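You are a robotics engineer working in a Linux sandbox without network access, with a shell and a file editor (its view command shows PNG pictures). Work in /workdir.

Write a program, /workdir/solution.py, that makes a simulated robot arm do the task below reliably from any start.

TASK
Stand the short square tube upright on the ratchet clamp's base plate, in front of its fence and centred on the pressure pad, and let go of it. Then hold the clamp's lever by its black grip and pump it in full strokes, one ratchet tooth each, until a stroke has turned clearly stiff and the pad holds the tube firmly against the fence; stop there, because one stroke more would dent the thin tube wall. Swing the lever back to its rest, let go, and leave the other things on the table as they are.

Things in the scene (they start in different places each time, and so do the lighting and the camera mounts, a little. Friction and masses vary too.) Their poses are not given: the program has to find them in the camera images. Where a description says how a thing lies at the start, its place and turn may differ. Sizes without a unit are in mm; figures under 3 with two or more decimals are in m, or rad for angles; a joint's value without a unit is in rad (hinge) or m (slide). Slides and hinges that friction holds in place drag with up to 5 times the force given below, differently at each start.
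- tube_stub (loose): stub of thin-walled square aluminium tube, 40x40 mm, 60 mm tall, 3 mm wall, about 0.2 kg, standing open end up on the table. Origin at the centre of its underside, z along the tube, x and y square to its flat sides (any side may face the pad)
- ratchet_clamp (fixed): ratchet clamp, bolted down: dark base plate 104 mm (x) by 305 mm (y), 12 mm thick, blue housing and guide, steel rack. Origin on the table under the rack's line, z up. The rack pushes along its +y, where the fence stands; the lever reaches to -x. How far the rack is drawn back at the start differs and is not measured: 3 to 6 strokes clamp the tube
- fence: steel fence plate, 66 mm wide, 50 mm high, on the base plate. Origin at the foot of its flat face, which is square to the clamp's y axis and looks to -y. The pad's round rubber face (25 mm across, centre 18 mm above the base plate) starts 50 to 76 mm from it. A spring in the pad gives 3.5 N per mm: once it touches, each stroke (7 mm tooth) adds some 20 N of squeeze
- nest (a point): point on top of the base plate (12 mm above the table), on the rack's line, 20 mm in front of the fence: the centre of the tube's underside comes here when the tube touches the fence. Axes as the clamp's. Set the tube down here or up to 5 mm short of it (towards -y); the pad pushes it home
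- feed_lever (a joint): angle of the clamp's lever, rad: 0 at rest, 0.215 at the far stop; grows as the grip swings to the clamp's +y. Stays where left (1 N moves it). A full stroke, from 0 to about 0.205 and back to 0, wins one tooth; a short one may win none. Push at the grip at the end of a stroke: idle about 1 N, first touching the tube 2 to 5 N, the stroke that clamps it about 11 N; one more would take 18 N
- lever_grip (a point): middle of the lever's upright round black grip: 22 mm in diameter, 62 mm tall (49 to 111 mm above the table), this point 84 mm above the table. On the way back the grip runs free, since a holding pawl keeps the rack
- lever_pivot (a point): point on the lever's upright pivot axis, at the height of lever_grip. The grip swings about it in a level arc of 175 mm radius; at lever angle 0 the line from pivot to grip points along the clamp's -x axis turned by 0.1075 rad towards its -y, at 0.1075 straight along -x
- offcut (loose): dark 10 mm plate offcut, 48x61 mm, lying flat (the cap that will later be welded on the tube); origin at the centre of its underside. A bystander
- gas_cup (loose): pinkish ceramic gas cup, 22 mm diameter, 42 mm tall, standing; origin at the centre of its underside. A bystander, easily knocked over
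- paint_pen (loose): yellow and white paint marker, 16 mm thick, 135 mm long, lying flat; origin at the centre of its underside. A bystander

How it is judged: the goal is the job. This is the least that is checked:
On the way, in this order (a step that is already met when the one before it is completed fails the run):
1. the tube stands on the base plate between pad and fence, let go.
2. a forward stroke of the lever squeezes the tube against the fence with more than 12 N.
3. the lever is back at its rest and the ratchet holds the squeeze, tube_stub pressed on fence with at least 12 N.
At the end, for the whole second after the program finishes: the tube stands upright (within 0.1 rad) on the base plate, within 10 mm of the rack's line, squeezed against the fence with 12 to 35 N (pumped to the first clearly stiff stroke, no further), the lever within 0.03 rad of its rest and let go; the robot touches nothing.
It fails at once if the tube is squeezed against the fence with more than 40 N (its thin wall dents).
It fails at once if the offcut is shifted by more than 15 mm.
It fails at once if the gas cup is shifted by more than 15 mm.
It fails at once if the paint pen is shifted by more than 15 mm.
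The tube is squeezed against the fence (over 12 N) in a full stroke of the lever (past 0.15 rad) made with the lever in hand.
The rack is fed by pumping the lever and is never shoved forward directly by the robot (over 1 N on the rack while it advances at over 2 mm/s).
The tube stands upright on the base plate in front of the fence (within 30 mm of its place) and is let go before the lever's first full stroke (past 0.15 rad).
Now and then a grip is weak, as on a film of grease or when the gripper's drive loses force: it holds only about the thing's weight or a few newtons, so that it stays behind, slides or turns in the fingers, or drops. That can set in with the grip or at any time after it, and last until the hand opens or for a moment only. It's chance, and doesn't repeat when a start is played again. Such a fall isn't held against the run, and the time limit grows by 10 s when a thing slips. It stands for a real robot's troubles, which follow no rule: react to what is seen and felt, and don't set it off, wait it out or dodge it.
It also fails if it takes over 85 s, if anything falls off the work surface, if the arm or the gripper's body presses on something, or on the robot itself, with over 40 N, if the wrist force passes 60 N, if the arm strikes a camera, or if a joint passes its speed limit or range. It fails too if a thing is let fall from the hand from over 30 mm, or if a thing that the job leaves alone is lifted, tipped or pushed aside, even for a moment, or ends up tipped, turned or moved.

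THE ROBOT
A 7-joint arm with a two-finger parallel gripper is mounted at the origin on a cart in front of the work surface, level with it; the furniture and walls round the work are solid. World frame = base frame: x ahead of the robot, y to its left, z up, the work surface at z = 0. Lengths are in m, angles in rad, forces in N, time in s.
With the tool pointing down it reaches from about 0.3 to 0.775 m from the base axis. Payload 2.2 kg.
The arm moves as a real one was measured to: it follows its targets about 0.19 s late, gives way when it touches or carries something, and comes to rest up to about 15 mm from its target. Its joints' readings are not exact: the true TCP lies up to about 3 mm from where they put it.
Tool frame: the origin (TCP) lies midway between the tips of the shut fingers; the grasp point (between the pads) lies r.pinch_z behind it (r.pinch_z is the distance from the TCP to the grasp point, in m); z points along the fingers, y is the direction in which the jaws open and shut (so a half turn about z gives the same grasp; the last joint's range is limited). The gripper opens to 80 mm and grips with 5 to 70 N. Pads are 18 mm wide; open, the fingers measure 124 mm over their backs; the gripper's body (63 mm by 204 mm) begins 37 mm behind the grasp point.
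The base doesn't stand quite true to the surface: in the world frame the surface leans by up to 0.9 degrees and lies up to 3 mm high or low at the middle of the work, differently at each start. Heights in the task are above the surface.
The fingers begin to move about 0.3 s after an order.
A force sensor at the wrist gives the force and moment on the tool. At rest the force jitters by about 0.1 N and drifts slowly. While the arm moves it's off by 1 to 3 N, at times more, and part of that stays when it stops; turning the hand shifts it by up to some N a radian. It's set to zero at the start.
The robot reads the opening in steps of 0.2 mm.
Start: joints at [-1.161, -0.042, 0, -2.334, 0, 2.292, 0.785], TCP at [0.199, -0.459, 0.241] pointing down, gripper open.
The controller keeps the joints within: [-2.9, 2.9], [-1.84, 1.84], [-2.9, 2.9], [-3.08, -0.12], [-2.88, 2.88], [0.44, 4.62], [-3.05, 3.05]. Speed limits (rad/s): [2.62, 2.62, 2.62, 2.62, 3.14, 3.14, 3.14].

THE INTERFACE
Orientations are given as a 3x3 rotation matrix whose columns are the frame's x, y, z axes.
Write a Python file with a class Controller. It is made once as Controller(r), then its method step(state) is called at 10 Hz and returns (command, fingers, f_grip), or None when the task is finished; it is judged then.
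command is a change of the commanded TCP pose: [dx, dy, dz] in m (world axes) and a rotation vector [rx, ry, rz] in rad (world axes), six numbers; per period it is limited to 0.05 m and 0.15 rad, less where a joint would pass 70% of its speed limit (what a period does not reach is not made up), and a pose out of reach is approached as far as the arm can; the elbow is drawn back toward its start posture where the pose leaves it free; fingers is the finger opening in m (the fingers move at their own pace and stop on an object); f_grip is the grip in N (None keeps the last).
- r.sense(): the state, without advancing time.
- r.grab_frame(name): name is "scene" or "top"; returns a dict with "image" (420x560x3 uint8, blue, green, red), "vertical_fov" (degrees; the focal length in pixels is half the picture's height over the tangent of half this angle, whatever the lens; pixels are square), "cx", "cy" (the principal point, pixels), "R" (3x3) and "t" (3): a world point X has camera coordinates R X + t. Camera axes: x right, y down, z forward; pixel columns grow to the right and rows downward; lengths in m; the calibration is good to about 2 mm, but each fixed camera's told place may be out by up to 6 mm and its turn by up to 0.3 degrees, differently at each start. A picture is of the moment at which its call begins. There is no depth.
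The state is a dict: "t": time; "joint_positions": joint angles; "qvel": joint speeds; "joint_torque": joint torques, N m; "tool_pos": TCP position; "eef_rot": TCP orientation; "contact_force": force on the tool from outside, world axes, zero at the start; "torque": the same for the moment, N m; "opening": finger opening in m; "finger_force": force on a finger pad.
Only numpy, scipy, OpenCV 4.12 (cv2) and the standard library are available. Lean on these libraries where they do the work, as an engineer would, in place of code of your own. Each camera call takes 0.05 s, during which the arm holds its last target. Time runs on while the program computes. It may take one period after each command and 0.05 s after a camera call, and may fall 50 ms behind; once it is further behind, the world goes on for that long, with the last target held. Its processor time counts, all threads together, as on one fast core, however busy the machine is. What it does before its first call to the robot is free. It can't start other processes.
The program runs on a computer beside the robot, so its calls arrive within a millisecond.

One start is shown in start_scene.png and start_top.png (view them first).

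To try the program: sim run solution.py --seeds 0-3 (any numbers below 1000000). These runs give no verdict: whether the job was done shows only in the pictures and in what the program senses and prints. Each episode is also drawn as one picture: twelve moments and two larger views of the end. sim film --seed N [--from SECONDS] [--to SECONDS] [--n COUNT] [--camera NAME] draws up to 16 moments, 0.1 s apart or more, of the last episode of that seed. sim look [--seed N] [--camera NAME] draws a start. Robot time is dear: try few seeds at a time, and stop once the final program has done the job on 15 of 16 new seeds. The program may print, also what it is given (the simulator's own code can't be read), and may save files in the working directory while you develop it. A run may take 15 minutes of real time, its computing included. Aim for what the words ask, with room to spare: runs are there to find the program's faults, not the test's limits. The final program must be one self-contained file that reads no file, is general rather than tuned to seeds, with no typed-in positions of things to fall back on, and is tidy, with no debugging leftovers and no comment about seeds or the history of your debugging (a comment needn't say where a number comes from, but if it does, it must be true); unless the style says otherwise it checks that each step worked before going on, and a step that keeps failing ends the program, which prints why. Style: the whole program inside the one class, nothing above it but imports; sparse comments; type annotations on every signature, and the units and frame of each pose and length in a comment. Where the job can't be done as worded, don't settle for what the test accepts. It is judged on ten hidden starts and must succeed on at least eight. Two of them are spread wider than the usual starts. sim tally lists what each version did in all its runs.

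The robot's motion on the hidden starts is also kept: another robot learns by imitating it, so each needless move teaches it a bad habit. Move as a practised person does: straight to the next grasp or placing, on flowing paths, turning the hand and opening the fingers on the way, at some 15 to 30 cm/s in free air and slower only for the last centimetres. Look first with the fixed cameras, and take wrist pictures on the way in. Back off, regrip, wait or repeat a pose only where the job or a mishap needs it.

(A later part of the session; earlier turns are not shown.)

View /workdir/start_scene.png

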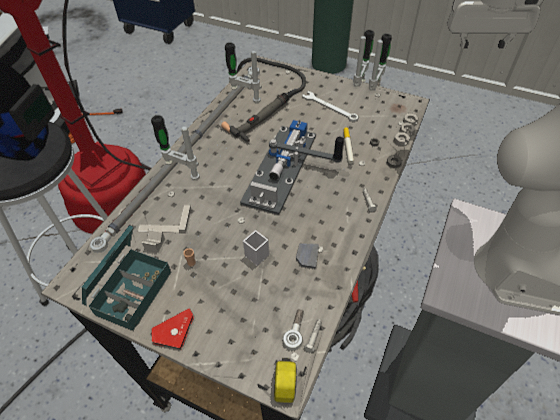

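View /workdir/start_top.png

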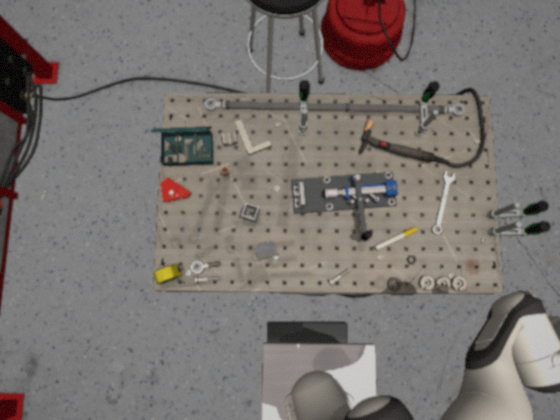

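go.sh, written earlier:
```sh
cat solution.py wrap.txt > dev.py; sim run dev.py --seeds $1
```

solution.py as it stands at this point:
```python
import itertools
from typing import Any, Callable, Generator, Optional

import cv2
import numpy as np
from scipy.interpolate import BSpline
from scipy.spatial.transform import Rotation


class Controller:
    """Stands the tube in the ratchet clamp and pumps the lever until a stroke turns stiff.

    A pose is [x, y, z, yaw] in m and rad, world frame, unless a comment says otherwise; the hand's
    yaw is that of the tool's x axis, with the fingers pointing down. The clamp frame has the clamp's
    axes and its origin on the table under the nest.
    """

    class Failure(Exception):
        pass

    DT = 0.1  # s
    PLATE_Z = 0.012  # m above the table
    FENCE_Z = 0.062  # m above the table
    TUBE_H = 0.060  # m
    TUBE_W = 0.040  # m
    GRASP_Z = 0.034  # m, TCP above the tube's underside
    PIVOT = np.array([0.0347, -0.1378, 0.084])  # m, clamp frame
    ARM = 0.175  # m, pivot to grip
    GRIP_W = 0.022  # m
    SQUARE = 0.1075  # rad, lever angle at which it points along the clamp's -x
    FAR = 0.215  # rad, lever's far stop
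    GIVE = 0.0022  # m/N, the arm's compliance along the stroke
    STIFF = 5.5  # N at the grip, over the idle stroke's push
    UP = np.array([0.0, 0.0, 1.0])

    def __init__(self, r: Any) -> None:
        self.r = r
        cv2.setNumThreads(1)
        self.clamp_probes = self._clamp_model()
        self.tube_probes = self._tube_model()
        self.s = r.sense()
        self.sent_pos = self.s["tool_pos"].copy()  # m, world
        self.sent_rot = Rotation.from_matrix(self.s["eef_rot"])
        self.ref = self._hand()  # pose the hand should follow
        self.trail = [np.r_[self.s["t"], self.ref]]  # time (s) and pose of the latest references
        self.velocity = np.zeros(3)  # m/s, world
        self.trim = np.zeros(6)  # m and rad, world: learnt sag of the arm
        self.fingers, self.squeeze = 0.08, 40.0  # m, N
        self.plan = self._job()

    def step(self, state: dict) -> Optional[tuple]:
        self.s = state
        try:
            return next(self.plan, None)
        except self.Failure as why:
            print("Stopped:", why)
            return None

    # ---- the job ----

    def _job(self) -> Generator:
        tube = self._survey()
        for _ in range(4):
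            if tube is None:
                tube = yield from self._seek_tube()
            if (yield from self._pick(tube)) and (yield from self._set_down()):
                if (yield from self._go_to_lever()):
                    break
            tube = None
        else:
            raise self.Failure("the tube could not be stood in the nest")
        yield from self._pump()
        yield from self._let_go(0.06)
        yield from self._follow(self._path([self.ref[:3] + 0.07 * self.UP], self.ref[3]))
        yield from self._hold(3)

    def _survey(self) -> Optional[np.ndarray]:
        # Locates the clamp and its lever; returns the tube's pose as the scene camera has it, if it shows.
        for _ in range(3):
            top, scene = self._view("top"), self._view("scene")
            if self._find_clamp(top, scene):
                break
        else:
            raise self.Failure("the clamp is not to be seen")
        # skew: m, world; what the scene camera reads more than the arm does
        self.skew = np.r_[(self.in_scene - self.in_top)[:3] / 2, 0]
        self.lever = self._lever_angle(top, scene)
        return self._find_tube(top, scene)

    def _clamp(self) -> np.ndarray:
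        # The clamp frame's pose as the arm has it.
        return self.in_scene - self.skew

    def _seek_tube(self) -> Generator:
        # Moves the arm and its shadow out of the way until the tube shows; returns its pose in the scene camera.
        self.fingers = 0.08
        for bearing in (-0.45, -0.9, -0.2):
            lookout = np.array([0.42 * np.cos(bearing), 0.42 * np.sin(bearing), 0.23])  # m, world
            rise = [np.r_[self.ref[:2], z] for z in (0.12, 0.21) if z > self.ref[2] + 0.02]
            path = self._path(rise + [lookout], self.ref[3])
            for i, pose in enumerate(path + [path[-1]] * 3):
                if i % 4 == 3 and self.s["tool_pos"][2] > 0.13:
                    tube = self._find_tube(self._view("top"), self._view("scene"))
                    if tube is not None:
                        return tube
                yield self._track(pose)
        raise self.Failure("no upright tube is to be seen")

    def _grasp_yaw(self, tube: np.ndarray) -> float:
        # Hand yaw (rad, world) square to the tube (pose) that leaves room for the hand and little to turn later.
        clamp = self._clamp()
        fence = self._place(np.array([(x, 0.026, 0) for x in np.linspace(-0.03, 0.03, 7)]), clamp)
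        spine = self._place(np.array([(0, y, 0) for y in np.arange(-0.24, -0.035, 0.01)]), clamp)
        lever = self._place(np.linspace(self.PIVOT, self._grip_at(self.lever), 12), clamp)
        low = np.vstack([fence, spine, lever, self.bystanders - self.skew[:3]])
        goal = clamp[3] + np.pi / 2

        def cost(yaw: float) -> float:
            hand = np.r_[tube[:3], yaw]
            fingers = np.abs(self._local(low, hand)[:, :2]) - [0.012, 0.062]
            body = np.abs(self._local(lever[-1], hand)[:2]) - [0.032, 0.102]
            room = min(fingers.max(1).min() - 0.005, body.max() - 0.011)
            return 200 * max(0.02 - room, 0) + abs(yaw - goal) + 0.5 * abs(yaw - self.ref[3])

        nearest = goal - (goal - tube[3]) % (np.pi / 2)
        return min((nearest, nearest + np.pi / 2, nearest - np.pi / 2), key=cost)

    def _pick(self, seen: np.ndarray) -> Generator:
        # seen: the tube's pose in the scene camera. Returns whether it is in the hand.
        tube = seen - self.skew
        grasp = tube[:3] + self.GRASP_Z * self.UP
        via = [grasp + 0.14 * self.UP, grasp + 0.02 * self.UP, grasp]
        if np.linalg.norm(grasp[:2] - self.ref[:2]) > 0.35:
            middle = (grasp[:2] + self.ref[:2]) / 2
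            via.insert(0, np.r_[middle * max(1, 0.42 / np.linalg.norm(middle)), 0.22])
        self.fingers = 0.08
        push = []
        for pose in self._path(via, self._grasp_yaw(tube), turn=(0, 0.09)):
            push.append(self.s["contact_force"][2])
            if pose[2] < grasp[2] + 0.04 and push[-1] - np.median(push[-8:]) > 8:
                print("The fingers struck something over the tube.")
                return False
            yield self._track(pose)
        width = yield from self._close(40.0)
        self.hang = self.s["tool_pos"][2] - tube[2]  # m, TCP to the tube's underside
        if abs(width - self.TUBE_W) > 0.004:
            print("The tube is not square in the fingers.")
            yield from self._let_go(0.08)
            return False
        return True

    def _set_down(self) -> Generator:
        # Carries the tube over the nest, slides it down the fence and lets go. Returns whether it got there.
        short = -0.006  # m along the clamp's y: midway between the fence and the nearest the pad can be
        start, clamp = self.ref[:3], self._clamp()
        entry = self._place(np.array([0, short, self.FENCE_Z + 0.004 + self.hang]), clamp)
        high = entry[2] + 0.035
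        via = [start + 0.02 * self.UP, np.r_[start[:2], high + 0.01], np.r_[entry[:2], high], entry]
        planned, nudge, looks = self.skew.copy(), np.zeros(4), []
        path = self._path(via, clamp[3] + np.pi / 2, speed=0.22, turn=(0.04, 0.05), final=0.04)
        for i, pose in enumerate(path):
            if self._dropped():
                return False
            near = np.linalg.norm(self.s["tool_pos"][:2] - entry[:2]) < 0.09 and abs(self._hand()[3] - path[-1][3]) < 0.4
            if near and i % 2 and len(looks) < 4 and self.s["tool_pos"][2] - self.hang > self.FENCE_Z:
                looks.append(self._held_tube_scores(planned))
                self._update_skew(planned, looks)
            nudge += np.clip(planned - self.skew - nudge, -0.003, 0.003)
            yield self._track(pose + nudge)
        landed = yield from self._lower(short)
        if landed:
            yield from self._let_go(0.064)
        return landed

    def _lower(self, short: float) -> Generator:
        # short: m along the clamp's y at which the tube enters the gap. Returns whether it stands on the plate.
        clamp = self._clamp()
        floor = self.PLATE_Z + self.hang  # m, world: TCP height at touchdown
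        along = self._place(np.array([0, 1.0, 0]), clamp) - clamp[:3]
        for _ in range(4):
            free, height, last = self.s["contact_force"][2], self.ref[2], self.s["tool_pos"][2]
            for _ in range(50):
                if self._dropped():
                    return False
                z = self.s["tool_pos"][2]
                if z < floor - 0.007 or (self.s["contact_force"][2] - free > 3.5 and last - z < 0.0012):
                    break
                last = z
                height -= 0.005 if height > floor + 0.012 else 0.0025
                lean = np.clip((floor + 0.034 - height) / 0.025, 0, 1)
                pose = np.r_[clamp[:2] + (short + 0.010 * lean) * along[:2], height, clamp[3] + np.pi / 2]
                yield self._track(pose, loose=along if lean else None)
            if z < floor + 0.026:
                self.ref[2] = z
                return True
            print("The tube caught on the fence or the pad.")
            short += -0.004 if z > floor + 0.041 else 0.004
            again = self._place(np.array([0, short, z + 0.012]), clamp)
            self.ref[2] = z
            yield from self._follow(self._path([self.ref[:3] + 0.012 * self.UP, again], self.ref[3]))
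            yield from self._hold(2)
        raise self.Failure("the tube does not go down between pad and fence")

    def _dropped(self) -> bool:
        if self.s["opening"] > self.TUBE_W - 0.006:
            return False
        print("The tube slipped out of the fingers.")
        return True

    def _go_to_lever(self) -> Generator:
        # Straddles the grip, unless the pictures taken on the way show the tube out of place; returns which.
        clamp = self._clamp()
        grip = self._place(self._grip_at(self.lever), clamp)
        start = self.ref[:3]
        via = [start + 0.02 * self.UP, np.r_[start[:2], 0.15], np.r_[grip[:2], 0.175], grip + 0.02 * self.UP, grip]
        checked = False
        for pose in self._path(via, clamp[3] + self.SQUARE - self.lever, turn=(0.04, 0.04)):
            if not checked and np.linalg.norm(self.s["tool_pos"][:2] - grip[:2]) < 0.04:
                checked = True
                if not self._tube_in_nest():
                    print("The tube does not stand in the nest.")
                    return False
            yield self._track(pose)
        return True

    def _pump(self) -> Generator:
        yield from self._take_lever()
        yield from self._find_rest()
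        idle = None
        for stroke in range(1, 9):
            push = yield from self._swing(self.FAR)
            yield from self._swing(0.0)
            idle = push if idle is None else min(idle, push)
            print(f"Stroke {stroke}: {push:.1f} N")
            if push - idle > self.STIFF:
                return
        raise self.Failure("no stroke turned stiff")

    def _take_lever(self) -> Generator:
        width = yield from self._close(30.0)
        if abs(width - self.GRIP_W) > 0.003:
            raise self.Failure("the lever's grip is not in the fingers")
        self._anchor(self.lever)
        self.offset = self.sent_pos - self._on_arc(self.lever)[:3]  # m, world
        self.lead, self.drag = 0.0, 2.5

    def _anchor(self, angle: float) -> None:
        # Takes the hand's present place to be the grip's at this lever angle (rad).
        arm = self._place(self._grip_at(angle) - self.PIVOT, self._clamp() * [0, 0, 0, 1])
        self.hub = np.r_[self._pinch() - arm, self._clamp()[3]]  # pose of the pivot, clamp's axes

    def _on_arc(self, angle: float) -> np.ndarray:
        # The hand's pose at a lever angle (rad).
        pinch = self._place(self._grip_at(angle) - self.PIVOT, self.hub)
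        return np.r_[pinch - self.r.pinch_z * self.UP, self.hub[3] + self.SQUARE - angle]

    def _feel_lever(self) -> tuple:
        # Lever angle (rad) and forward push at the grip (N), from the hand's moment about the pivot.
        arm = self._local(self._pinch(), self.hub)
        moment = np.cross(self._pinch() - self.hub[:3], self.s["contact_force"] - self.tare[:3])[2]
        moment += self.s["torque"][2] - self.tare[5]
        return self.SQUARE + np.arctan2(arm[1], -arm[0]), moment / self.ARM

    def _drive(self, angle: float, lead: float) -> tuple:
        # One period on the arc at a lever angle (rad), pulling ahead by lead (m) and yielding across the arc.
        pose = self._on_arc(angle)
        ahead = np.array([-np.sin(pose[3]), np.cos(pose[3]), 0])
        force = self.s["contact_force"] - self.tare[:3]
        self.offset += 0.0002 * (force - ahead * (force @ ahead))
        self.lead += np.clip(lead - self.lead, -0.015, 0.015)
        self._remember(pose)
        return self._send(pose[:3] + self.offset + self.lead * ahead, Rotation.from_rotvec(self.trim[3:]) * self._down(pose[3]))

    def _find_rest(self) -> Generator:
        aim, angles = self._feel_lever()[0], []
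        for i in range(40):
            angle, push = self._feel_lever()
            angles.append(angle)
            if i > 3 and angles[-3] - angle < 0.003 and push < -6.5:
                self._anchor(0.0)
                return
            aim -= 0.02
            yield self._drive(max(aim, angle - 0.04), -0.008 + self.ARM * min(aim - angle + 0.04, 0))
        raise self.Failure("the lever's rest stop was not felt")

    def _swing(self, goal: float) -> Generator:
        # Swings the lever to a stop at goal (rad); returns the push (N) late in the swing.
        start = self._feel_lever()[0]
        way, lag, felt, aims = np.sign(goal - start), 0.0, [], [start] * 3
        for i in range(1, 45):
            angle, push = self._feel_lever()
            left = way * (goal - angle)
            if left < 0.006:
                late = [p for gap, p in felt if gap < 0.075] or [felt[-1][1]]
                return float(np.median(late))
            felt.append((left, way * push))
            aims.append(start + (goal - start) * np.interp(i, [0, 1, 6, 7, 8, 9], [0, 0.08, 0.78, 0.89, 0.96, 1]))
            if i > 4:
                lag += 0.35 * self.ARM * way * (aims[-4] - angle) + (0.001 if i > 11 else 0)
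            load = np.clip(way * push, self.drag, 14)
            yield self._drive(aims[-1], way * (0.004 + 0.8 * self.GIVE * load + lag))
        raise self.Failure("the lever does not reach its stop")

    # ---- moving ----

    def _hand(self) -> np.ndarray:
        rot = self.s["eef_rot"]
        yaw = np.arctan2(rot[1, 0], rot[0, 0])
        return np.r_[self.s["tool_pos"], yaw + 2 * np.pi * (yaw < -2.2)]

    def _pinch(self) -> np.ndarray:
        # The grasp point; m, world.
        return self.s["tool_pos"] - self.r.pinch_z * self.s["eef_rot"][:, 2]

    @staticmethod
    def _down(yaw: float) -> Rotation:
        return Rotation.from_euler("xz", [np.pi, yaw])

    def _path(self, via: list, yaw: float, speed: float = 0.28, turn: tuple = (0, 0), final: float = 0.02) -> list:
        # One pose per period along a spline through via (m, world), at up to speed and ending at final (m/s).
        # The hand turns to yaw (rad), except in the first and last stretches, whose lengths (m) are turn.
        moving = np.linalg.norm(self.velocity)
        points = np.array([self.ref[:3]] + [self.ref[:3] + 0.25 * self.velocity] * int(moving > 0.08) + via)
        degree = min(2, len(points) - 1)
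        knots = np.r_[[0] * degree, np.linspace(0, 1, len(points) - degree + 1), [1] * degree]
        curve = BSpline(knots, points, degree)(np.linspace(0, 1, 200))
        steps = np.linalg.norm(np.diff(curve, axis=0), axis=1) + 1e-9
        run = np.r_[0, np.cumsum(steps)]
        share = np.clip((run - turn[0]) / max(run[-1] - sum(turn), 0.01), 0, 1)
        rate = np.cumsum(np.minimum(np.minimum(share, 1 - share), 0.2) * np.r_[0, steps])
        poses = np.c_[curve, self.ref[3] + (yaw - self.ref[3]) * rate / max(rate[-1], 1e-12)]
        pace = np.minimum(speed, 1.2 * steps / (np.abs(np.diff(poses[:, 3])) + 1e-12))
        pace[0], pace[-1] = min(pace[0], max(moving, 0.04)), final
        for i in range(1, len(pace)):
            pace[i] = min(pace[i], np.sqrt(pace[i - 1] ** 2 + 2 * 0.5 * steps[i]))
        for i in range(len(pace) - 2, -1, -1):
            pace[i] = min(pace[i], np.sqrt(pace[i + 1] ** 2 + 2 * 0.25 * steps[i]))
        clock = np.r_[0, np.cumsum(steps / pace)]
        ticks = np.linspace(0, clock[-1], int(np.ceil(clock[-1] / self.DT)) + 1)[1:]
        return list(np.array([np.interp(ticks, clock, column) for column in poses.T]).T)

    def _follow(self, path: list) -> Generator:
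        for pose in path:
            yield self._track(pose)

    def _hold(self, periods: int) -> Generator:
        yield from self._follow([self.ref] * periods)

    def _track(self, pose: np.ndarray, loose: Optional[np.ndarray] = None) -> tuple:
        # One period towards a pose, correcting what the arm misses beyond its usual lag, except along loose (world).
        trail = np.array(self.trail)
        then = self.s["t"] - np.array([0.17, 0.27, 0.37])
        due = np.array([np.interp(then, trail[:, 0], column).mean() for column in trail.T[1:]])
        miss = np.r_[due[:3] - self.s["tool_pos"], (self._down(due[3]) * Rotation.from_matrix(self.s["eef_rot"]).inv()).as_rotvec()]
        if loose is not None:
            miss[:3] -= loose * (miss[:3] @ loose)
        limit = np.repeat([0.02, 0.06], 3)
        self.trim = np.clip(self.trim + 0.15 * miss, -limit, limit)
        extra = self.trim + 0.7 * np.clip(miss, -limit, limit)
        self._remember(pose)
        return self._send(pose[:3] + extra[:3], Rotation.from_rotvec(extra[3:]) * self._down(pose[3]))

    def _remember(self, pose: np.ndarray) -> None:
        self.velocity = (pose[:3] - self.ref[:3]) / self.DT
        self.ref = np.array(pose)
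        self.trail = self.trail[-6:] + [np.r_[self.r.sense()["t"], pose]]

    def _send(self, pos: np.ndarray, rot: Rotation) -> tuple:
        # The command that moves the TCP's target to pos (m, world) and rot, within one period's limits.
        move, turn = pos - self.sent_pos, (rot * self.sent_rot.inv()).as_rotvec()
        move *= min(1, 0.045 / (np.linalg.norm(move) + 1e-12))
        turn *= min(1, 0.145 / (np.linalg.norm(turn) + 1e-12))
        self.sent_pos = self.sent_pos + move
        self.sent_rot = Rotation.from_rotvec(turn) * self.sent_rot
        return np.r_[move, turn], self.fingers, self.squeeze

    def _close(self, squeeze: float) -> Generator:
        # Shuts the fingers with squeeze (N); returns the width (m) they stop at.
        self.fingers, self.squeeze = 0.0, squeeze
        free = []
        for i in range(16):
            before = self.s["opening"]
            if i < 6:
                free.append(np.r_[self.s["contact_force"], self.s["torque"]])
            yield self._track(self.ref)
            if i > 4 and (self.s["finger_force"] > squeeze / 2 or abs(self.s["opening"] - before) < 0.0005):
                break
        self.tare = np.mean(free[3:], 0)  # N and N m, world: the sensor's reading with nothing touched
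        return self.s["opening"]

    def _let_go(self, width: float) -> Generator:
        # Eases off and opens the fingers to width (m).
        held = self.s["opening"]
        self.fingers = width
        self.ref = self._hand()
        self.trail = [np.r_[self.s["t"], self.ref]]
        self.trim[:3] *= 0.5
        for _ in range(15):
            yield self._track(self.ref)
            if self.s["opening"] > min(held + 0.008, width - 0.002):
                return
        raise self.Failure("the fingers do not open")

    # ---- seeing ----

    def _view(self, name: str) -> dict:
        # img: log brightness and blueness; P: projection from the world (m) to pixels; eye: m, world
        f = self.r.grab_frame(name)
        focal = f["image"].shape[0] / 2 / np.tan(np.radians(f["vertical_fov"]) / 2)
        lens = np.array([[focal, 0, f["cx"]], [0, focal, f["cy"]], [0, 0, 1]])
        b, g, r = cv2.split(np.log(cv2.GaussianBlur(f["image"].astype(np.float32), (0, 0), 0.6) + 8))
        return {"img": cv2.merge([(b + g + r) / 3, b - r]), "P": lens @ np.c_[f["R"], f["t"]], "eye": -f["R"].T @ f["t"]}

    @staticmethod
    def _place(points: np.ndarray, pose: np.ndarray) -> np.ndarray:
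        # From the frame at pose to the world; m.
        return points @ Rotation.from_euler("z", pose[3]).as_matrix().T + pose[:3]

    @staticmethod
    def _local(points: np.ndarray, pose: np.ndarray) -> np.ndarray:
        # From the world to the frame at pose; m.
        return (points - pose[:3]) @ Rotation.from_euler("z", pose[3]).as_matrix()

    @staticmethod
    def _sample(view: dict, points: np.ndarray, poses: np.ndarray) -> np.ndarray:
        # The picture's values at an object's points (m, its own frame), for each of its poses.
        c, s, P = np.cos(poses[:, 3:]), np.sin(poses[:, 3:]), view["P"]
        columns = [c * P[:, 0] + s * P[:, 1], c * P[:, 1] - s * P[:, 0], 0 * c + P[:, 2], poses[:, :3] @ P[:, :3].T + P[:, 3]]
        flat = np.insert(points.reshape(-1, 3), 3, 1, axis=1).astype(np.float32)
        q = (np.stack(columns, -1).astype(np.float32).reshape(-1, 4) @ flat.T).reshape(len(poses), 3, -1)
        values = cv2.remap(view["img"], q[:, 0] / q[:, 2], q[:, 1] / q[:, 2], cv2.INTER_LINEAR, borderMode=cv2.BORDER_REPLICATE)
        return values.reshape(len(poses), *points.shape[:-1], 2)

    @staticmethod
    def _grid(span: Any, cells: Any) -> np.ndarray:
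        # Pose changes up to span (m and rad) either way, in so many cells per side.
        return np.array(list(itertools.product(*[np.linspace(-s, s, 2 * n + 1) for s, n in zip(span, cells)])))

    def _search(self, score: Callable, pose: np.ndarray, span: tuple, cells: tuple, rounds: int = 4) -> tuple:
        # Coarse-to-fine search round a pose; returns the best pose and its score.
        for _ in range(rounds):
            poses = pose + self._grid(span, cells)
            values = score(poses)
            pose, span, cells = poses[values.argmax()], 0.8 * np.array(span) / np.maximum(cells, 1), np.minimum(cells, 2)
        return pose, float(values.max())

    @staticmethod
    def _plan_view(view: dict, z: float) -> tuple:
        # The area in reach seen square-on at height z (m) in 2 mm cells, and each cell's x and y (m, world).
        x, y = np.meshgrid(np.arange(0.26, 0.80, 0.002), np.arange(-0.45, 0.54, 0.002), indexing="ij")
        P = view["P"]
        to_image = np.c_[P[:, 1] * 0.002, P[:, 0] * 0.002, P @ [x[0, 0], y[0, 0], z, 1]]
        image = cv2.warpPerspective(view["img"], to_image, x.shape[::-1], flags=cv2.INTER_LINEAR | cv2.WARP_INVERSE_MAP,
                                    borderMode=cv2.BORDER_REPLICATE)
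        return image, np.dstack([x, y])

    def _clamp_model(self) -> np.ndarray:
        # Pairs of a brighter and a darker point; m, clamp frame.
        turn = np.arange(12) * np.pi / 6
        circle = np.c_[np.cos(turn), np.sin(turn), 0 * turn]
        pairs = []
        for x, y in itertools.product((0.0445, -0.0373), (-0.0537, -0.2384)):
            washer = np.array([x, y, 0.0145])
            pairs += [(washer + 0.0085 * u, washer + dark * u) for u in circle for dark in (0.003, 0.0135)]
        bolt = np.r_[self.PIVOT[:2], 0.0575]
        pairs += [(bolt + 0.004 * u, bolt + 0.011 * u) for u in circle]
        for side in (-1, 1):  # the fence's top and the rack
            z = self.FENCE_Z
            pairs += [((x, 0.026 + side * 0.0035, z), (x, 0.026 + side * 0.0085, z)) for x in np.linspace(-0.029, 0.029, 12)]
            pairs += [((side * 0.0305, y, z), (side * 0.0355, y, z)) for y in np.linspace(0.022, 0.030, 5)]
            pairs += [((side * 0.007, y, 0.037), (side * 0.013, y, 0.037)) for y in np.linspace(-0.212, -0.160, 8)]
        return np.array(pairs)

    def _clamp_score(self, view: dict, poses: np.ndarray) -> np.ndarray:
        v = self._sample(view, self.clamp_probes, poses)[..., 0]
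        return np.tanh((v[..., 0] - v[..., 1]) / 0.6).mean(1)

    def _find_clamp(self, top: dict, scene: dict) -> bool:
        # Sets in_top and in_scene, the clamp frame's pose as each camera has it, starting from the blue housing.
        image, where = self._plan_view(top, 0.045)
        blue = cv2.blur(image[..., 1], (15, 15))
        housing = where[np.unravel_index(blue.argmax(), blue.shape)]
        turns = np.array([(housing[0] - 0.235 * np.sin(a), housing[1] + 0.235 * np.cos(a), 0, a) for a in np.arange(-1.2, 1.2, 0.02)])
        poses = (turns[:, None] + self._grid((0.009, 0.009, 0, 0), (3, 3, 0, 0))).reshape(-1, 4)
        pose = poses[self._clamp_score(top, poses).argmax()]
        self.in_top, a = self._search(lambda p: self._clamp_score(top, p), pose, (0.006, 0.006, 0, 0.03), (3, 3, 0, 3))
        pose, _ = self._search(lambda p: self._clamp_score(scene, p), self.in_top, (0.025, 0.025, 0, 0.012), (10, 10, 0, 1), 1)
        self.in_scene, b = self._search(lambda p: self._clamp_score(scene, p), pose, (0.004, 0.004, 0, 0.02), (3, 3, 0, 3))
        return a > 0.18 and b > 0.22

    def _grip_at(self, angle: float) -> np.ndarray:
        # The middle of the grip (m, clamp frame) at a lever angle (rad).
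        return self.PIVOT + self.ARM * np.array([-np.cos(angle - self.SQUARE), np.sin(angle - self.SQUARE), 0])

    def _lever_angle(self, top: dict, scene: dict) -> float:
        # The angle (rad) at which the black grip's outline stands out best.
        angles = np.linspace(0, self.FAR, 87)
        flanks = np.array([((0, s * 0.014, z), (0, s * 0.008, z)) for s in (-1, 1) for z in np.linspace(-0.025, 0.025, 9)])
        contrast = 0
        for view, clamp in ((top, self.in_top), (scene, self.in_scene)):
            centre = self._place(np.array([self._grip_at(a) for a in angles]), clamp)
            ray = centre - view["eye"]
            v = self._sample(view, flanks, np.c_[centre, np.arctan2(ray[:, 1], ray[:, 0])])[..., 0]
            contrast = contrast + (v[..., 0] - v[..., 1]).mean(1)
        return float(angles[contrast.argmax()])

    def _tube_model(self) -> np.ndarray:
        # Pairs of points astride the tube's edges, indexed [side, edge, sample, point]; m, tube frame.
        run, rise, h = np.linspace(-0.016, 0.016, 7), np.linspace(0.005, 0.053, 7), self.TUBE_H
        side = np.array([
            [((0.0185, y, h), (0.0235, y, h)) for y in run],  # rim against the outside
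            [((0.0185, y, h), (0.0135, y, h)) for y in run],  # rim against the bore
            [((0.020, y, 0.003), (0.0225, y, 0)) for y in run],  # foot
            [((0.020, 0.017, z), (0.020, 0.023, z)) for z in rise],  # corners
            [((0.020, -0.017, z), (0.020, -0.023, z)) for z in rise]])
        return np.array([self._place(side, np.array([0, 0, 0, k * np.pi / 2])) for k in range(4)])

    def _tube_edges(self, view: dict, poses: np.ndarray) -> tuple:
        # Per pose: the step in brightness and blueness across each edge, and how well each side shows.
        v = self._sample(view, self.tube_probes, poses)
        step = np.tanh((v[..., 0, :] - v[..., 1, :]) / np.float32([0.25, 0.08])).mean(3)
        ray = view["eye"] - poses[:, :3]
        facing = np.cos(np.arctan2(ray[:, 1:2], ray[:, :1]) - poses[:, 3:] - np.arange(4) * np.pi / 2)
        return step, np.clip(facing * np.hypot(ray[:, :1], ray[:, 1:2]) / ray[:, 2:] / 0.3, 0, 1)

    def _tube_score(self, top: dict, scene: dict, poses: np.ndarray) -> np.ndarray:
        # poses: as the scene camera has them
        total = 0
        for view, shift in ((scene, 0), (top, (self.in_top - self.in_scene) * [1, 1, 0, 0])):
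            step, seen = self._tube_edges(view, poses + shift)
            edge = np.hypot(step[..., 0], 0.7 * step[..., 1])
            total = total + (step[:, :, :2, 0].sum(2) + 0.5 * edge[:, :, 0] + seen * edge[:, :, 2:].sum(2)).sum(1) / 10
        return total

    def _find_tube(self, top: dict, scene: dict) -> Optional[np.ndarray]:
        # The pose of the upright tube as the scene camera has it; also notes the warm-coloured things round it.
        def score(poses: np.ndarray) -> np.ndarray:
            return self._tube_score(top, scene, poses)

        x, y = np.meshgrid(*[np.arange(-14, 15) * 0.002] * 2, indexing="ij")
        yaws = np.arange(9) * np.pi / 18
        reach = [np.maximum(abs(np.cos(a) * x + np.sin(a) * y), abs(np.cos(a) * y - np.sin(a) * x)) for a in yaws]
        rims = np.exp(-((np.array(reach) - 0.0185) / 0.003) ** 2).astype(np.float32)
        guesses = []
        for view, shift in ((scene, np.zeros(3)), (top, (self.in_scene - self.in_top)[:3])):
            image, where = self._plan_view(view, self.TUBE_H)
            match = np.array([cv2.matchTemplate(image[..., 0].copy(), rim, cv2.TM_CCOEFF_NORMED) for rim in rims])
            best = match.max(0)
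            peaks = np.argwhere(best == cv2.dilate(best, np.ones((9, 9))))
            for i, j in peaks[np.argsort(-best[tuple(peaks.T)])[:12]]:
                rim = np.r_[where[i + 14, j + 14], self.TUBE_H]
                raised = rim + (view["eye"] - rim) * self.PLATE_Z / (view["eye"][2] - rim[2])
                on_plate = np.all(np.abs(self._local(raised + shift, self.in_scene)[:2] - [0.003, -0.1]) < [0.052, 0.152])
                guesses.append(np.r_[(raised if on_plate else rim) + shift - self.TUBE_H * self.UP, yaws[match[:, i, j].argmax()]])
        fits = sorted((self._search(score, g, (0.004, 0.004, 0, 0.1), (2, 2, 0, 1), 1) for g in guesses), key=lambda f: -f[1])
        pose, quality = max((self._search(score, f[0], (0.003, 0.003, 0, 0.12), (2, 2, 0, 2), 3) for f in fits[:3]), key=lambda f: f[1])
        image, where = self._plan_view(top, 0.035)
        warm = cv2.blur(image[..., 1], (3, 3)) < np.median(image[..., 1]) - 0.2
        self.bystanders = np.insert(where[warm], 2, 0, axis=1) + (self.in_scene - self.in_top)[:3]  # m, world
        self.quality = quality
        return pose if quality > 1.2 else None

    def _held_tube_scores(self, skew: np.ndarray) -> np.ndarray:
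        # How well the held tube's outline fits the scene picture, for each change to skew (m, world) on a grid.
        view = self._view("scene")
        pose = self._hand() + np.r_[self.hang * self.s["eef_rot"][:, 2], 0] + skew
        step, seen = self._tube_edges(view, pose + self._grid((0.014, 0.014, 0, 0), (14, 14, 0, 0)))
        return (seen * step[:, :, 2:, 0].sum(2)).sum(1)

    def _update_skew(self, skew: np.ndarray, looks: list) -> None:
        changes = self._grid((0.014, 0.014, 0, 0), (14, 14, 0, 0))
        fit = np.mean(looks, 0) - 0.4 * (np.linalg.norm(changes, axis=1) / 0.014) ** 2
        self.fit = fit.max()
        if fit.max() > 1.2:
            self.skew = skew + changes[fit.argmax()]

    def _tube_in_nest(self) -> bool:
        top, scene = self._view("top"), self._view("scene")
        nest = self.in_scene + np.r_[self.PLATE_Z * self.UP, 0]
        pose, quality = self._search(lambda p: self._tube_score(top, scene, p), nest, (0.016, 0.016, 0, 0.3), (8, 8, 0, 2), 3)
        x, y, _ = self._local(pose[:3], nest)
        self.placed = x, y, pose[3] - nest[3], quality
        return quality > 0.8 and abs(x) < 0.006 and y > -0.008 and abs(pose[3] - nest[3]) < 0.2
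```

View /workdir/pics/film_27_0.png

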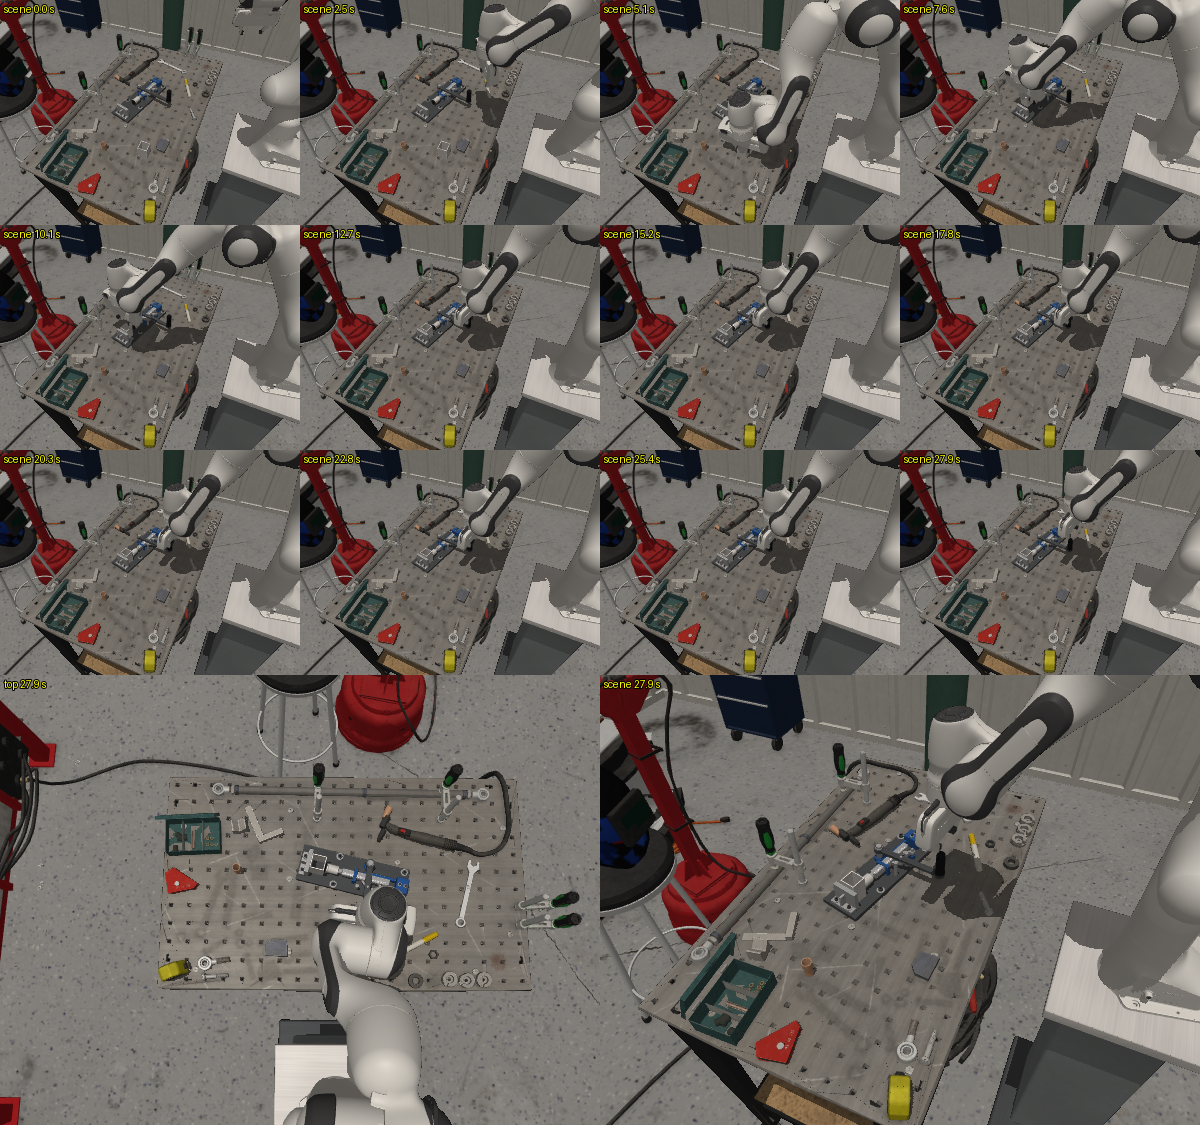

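```bash
cd /workdir; cat > ed1.py <<'E'
import re
s=open('solution.py').read()
def rep(a,b):
    global s
    assert s.count(a)==1,a
    s=s.replace(a,b)
def block(a,b,new):
    global s
    i,j=s.index('    def '+a),s.index(b); s=s[:i]+new+s[j:]
rep("""    GIVE = 0.0022""","""    FULL = 0.205  # rad, end of a full stroke
    SPRING = 72.0  # N/rad at the grip while the pad presses on the tube
    GIVE = 0.0022""")
block('_pump','    def _anchor','''    def _pump(self) -> Generator:
        yield from self._take_lever()
        self._anchor(self.lever)
        self.offset = self.sent_pos - self._on_arc(self.lever)[:3]  # m, world: target minus hand, unloaded
        yield from self._find_rest()
        idle = None  # N, push late in a stroke that meets nothing
        for stroke in range(1, 11):
            push = yield from self._swing(self.FULL, idle)
            yield from self._return_lever()
            if push is not None:
                print(f"Stroke {stroke}: {push:.1f} N")
                idle = push if idle is None else min(idle, push)
                if push - idle > self.STIFF:
                    return
        raise self.Failure("no stroke turned stiff")

    def _return_lever(self) -> Generator:
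        for _ in range(4):
            if self._lever_slipped():
                yield from self._retake_lever()
            if (yield from self._swing(0.0)) is not None:
                return
        raise self.Failure("the lever does not go back to its rest")

    def _take_lever(self) -> Generator:
        for _ in range(3):
            self.width = yield from self._close(30.0)  # m
            if abs(self.width - self.GRIP_W) < 0.003:
                self.lead = 0.0  # m along the arc, by which the target pulls ahead
                return
            yield from self._let_go(0.07)
        raise self.Failure("the lever's grip is not in the fingers")

    def _lever_slipped(self) -> bool:
        return abs(self.s["opening"] - self.width) > 0.006

    def _retake_lever(self) -> Generator:
        print("The hold on the lever gave way.")
        angle, tare = np.clip(self._feel_lever()[0], 0.01, 0.15), self.tare
        yield from self._let_go(0.07)
        yield from self._follow(self._path([self._on_arc(angle)[:3]], self._on_arc(angle)[3]))
        yield from self._take_lever()
        self.tare = tare

''')
rep("return self.SQUARE + np.arctan2(arm[1], -arm[0]), moment / self.ARM",
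"""push = moment / self.ARM
        play = 0.00003 * push + np.sign(push) * max(self.s["opening"] - self.width, 0) / 2  # m, in the fingers
        return self.SQUARE + np.arctan2(arm[1], -arm[0]) - play / self.ARM, push""")
block('_find_rest','    # ---- moving','''    def _find_rest(self) -> Generator:
        # Draws the lever back until its stop is felt, and measures angles from there.
        aim, angles = self._feel_lever()[0], []
        for _ in range(50):
            if self._lever_slipped():
                yield from self._retake_lever()
                aim, angles = self._feel_lever()[0], []
            angle, push = self._feel_lever()
            angles.append(angle)
            if len(angles) > 4 and angles[-3] - angle < 0.003 and push < -6.5:
                self.hub[:3] += self._on_arc(angle)[:3] - self._on_arc(0.0)[:3]
                return
            aim -= 0.018
            yield self._drive(max(aim, angle - 0.04), -0.008 + self.ARM * min(aim - angle + 0.04, 0))
        raise self.Failure("the lever's rest stop was not felt")

    def _swing(self, goal: float, idle: Optional[float] = None) -> Generator:
        # Swings the lever to goal (rad). Returns the push (N) late in the swing, or None if the hold gave way.
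        # Given the idle push (N), it breaks off a stroke that starts so stiff that its end would dent the tube.
        start = self._feel_lever()[0]
        way, lag, late, aims = np.sign(goal - start), 0.0, [], [start] * 3
        for i in range(1, 40):
            if self._lever_slipped():
                return None
            angle, push = self._feel_lever()
            left = way * (goal - angle)
            if left < (0.001 if goal else 0.006):
                return float(np.median(late + [way * push]))
            if idle is not None and push - idle > self.STIFF and push - idle + self.SPRING * left > 16:
                return push
            if left < 0.03:
                late.append(way * push)
            aims.append(start + (goal + 0.005 * way - start) * np.interp(i, [0, 1, 6, 7, 8, 9], [0, 0.1, 0.76, 0.87, 0.95, 1]))
            if i > 4:
                lag += 0.3 * self.ARM * way * (aims[-4] - angle) + 0.0008 * (i > 7)
            yield self._drive(aims[-1], way * (0.004 + 0.8 * self.GIVE * np.clip(way * push, 2.5, 14) + lag))
        raise self.Failure("the lever is stuck")

''')
rep("""        pace = np.minimum(speed, 1.2 * steps / (np.abs(np.diff(poses[:, 3])) + 1e-12))
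""","""        bend = np.linalg.norm(np.gradient(np.diff(curve, axis=0) / steps[:, None], axis=0), axis=1) / steps + 1e-9
        pace = np.minimum(np.sqrt(0.7 / bend).clip(0.05, speed), 1.25 * steps / (np.abs(np.diff(poses[:, 3])) + 1e-12))
""")
rep("self.trim + 0.15 * miss","self.trim + 0.12 * miss")
rep("""self.trim + 0.7 * np.clip(miss, -limit, limit)
        self._remember(pose)
""","""self.trim + 0.35 * np.clip(miss, -limit, limit)
        self._remember(pose)
        extra[:3] += 0.003 * np.tanh(self.velocity / 0.03)  # against the joints' friction
""")
rep("via = [start + 0.02 * self.UP, np.r_[start[:2], high + 0.01], np.r_[entry[:2], high], entry]","via = [np.r_[start[:2], high + 0.02], np.r_[entry[:2], high], entry]")
rep("via = [start + 0.02 * self.UP, np.r_[start[:2], 0.15], np.r_[grip[:2], 0.175], grip + 0.02 * self.UP, grip]","via = [np.r_[start[:2], 0.16], np.r_[grip[:2], 0.175], grip + 0.02 * self.UP, grip]")
rep("via = [np.r_[start[:2], 0.16]","via = [start + 0.01 * self.UP, np.r_[start[:2], 0.16]")
rep("via = [np.r_[start[:2], high + 0.02]","via = [start + 0.01 * self.UP, np.r_[start[:2], high + 0.01]")
open('solution.py','w').write(s)
E
python3 ed1.py; sh go.sh 1-5; sh go.sh 20
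```

```text
seed 1: ran (30.37 s, 0.12 s of it while the program computed)
  peaks (forces smoothed over 0.04 s; joint_speed as a share of its limit): {'wrist_N': 15.34, 'joint_speed': 0.34}
  printed:
    Stroke 1: 3.0 N
    Stroke 2: 3.4 N
    Stroke 3: 3.6 N
    Stroke 4: 4.0 N
    Stroke 5: 5.4 N
    Stroke 6: 13.5 N
    LOG 0b7f_4 dskew [0. 0.] placed [ -1.6  -0.7   0.  171.6] q 1.65 fit 0.73
seed 2: ran (29.87 s, 0.12 s of it while the program computed)
  peaks (forces smoothed over 0.04 s; joint_speed as a share of its limit): {'wrist_N': 15.59, 'joint_speed': 0.35}
  printed:
    Stroke 1: 4.2 N
    Stroke 2: 4.3 N
    Stroke 3: 4.2 N
    Stroke 4: 3.9 N
    Stroke 5: 6.4 N
    Stroke 6: 15.4 N
    LOG b068_6 dskew [-3.  0.] placed [  2.2  -0.7   3.6 181.5] q 1.53 fit 2.25
seed 3: ran (28.08 s, 0.13 s of it while the program computed)
  peaks (forces smoothed over 0.04 s; joint_speed as a share of its limit): {'wrist_N': 16.17, 'joint_speed': 0.32}
  printed:
    Stroke 1: 4.2 N
    Stroke 2: 3.9 N
    Stroke 3: 4.0 N
    Stroke 4: 6.8 N
    Stroke 5: 14.7 N
    LOG 9b63_5 dskew [0. 0.] placed [  1.1  -0.4   2.4 158.9] q 1.72 fit 0.59
seed 4: ran (24.32 s, 0.12 s of it while the program computed)
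  peaks (forces smoothed over 0.04 s; joint_speed as a share of its limit): {'wrist_N': 16.0, 'joint_speed': 0.37}
  printed:
    Stroke 1: 3.3 N
    Stroke 2: 3.8 N
    Stroke 3: 5.8 N
    Stroke 4: 14.2 N
    LOG 6181_3 dskew [-3.  1.] placed [  1.8  -0.4   3.6 173. ] q 1.57 fit 1.48
seed 5: ran (30.52 s, 0.07 s of it while the program computed)
  peaks (forces smoothed over 0.04 s; joint_speed as a share of its limit): {'wrist_N': 15.88, 'joint_speed': 0.35}
  printed:
    Stroke 1: 5.2 N
    Stroke 2: 5.1 N
    Stroke 3: 5.5 N
    Stroke 4: 4.6 N
    Stroke 5: 7.4 N
    Stroke 6: 14.9 N
    LOG 229b_7 dskew [0. 0.] placed [  1.4  -1.8   3.6 171.2] q 1.70 fit -0.04
seed 1 drawn, picture: /workdir/pics/film_32_1.png
seed 2 drawn, picture: /workdir/pics/film_32_2.png
seed 3 drawn, picture: /workdir/pics/film_32_3.png
seed 4 drawn, picture: /workdir/pics/film_32_4.png
seed 5 drawn, picture: /workdir/pics/film_32_5.png
5 run
seed 20: ran (29.55 s, 0.1 s of it while the program computed)
  peaks (forces smoothed over 0.04 s; joint_speed as a share of its limit): {'wrist_N': 18.46, 'joint_speed': 0.33}
  printed:
    Stroke 1: 2.2 N
    Stroke 2: 3.0 N
    Stroke 3: 2.3 N
    Stroke 4: 2.9 N
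    Stroke 5: 5.3 N
    Stroke 6: 14.6 N
    LOG a84b_8 dskew [-4. -2.] placed [  4.4   0.6  -2.4 112.6] q 1.38 fit 1.08
seed 20 drawn, picture: /workdir/pics/film_33_20.png
1 run
```

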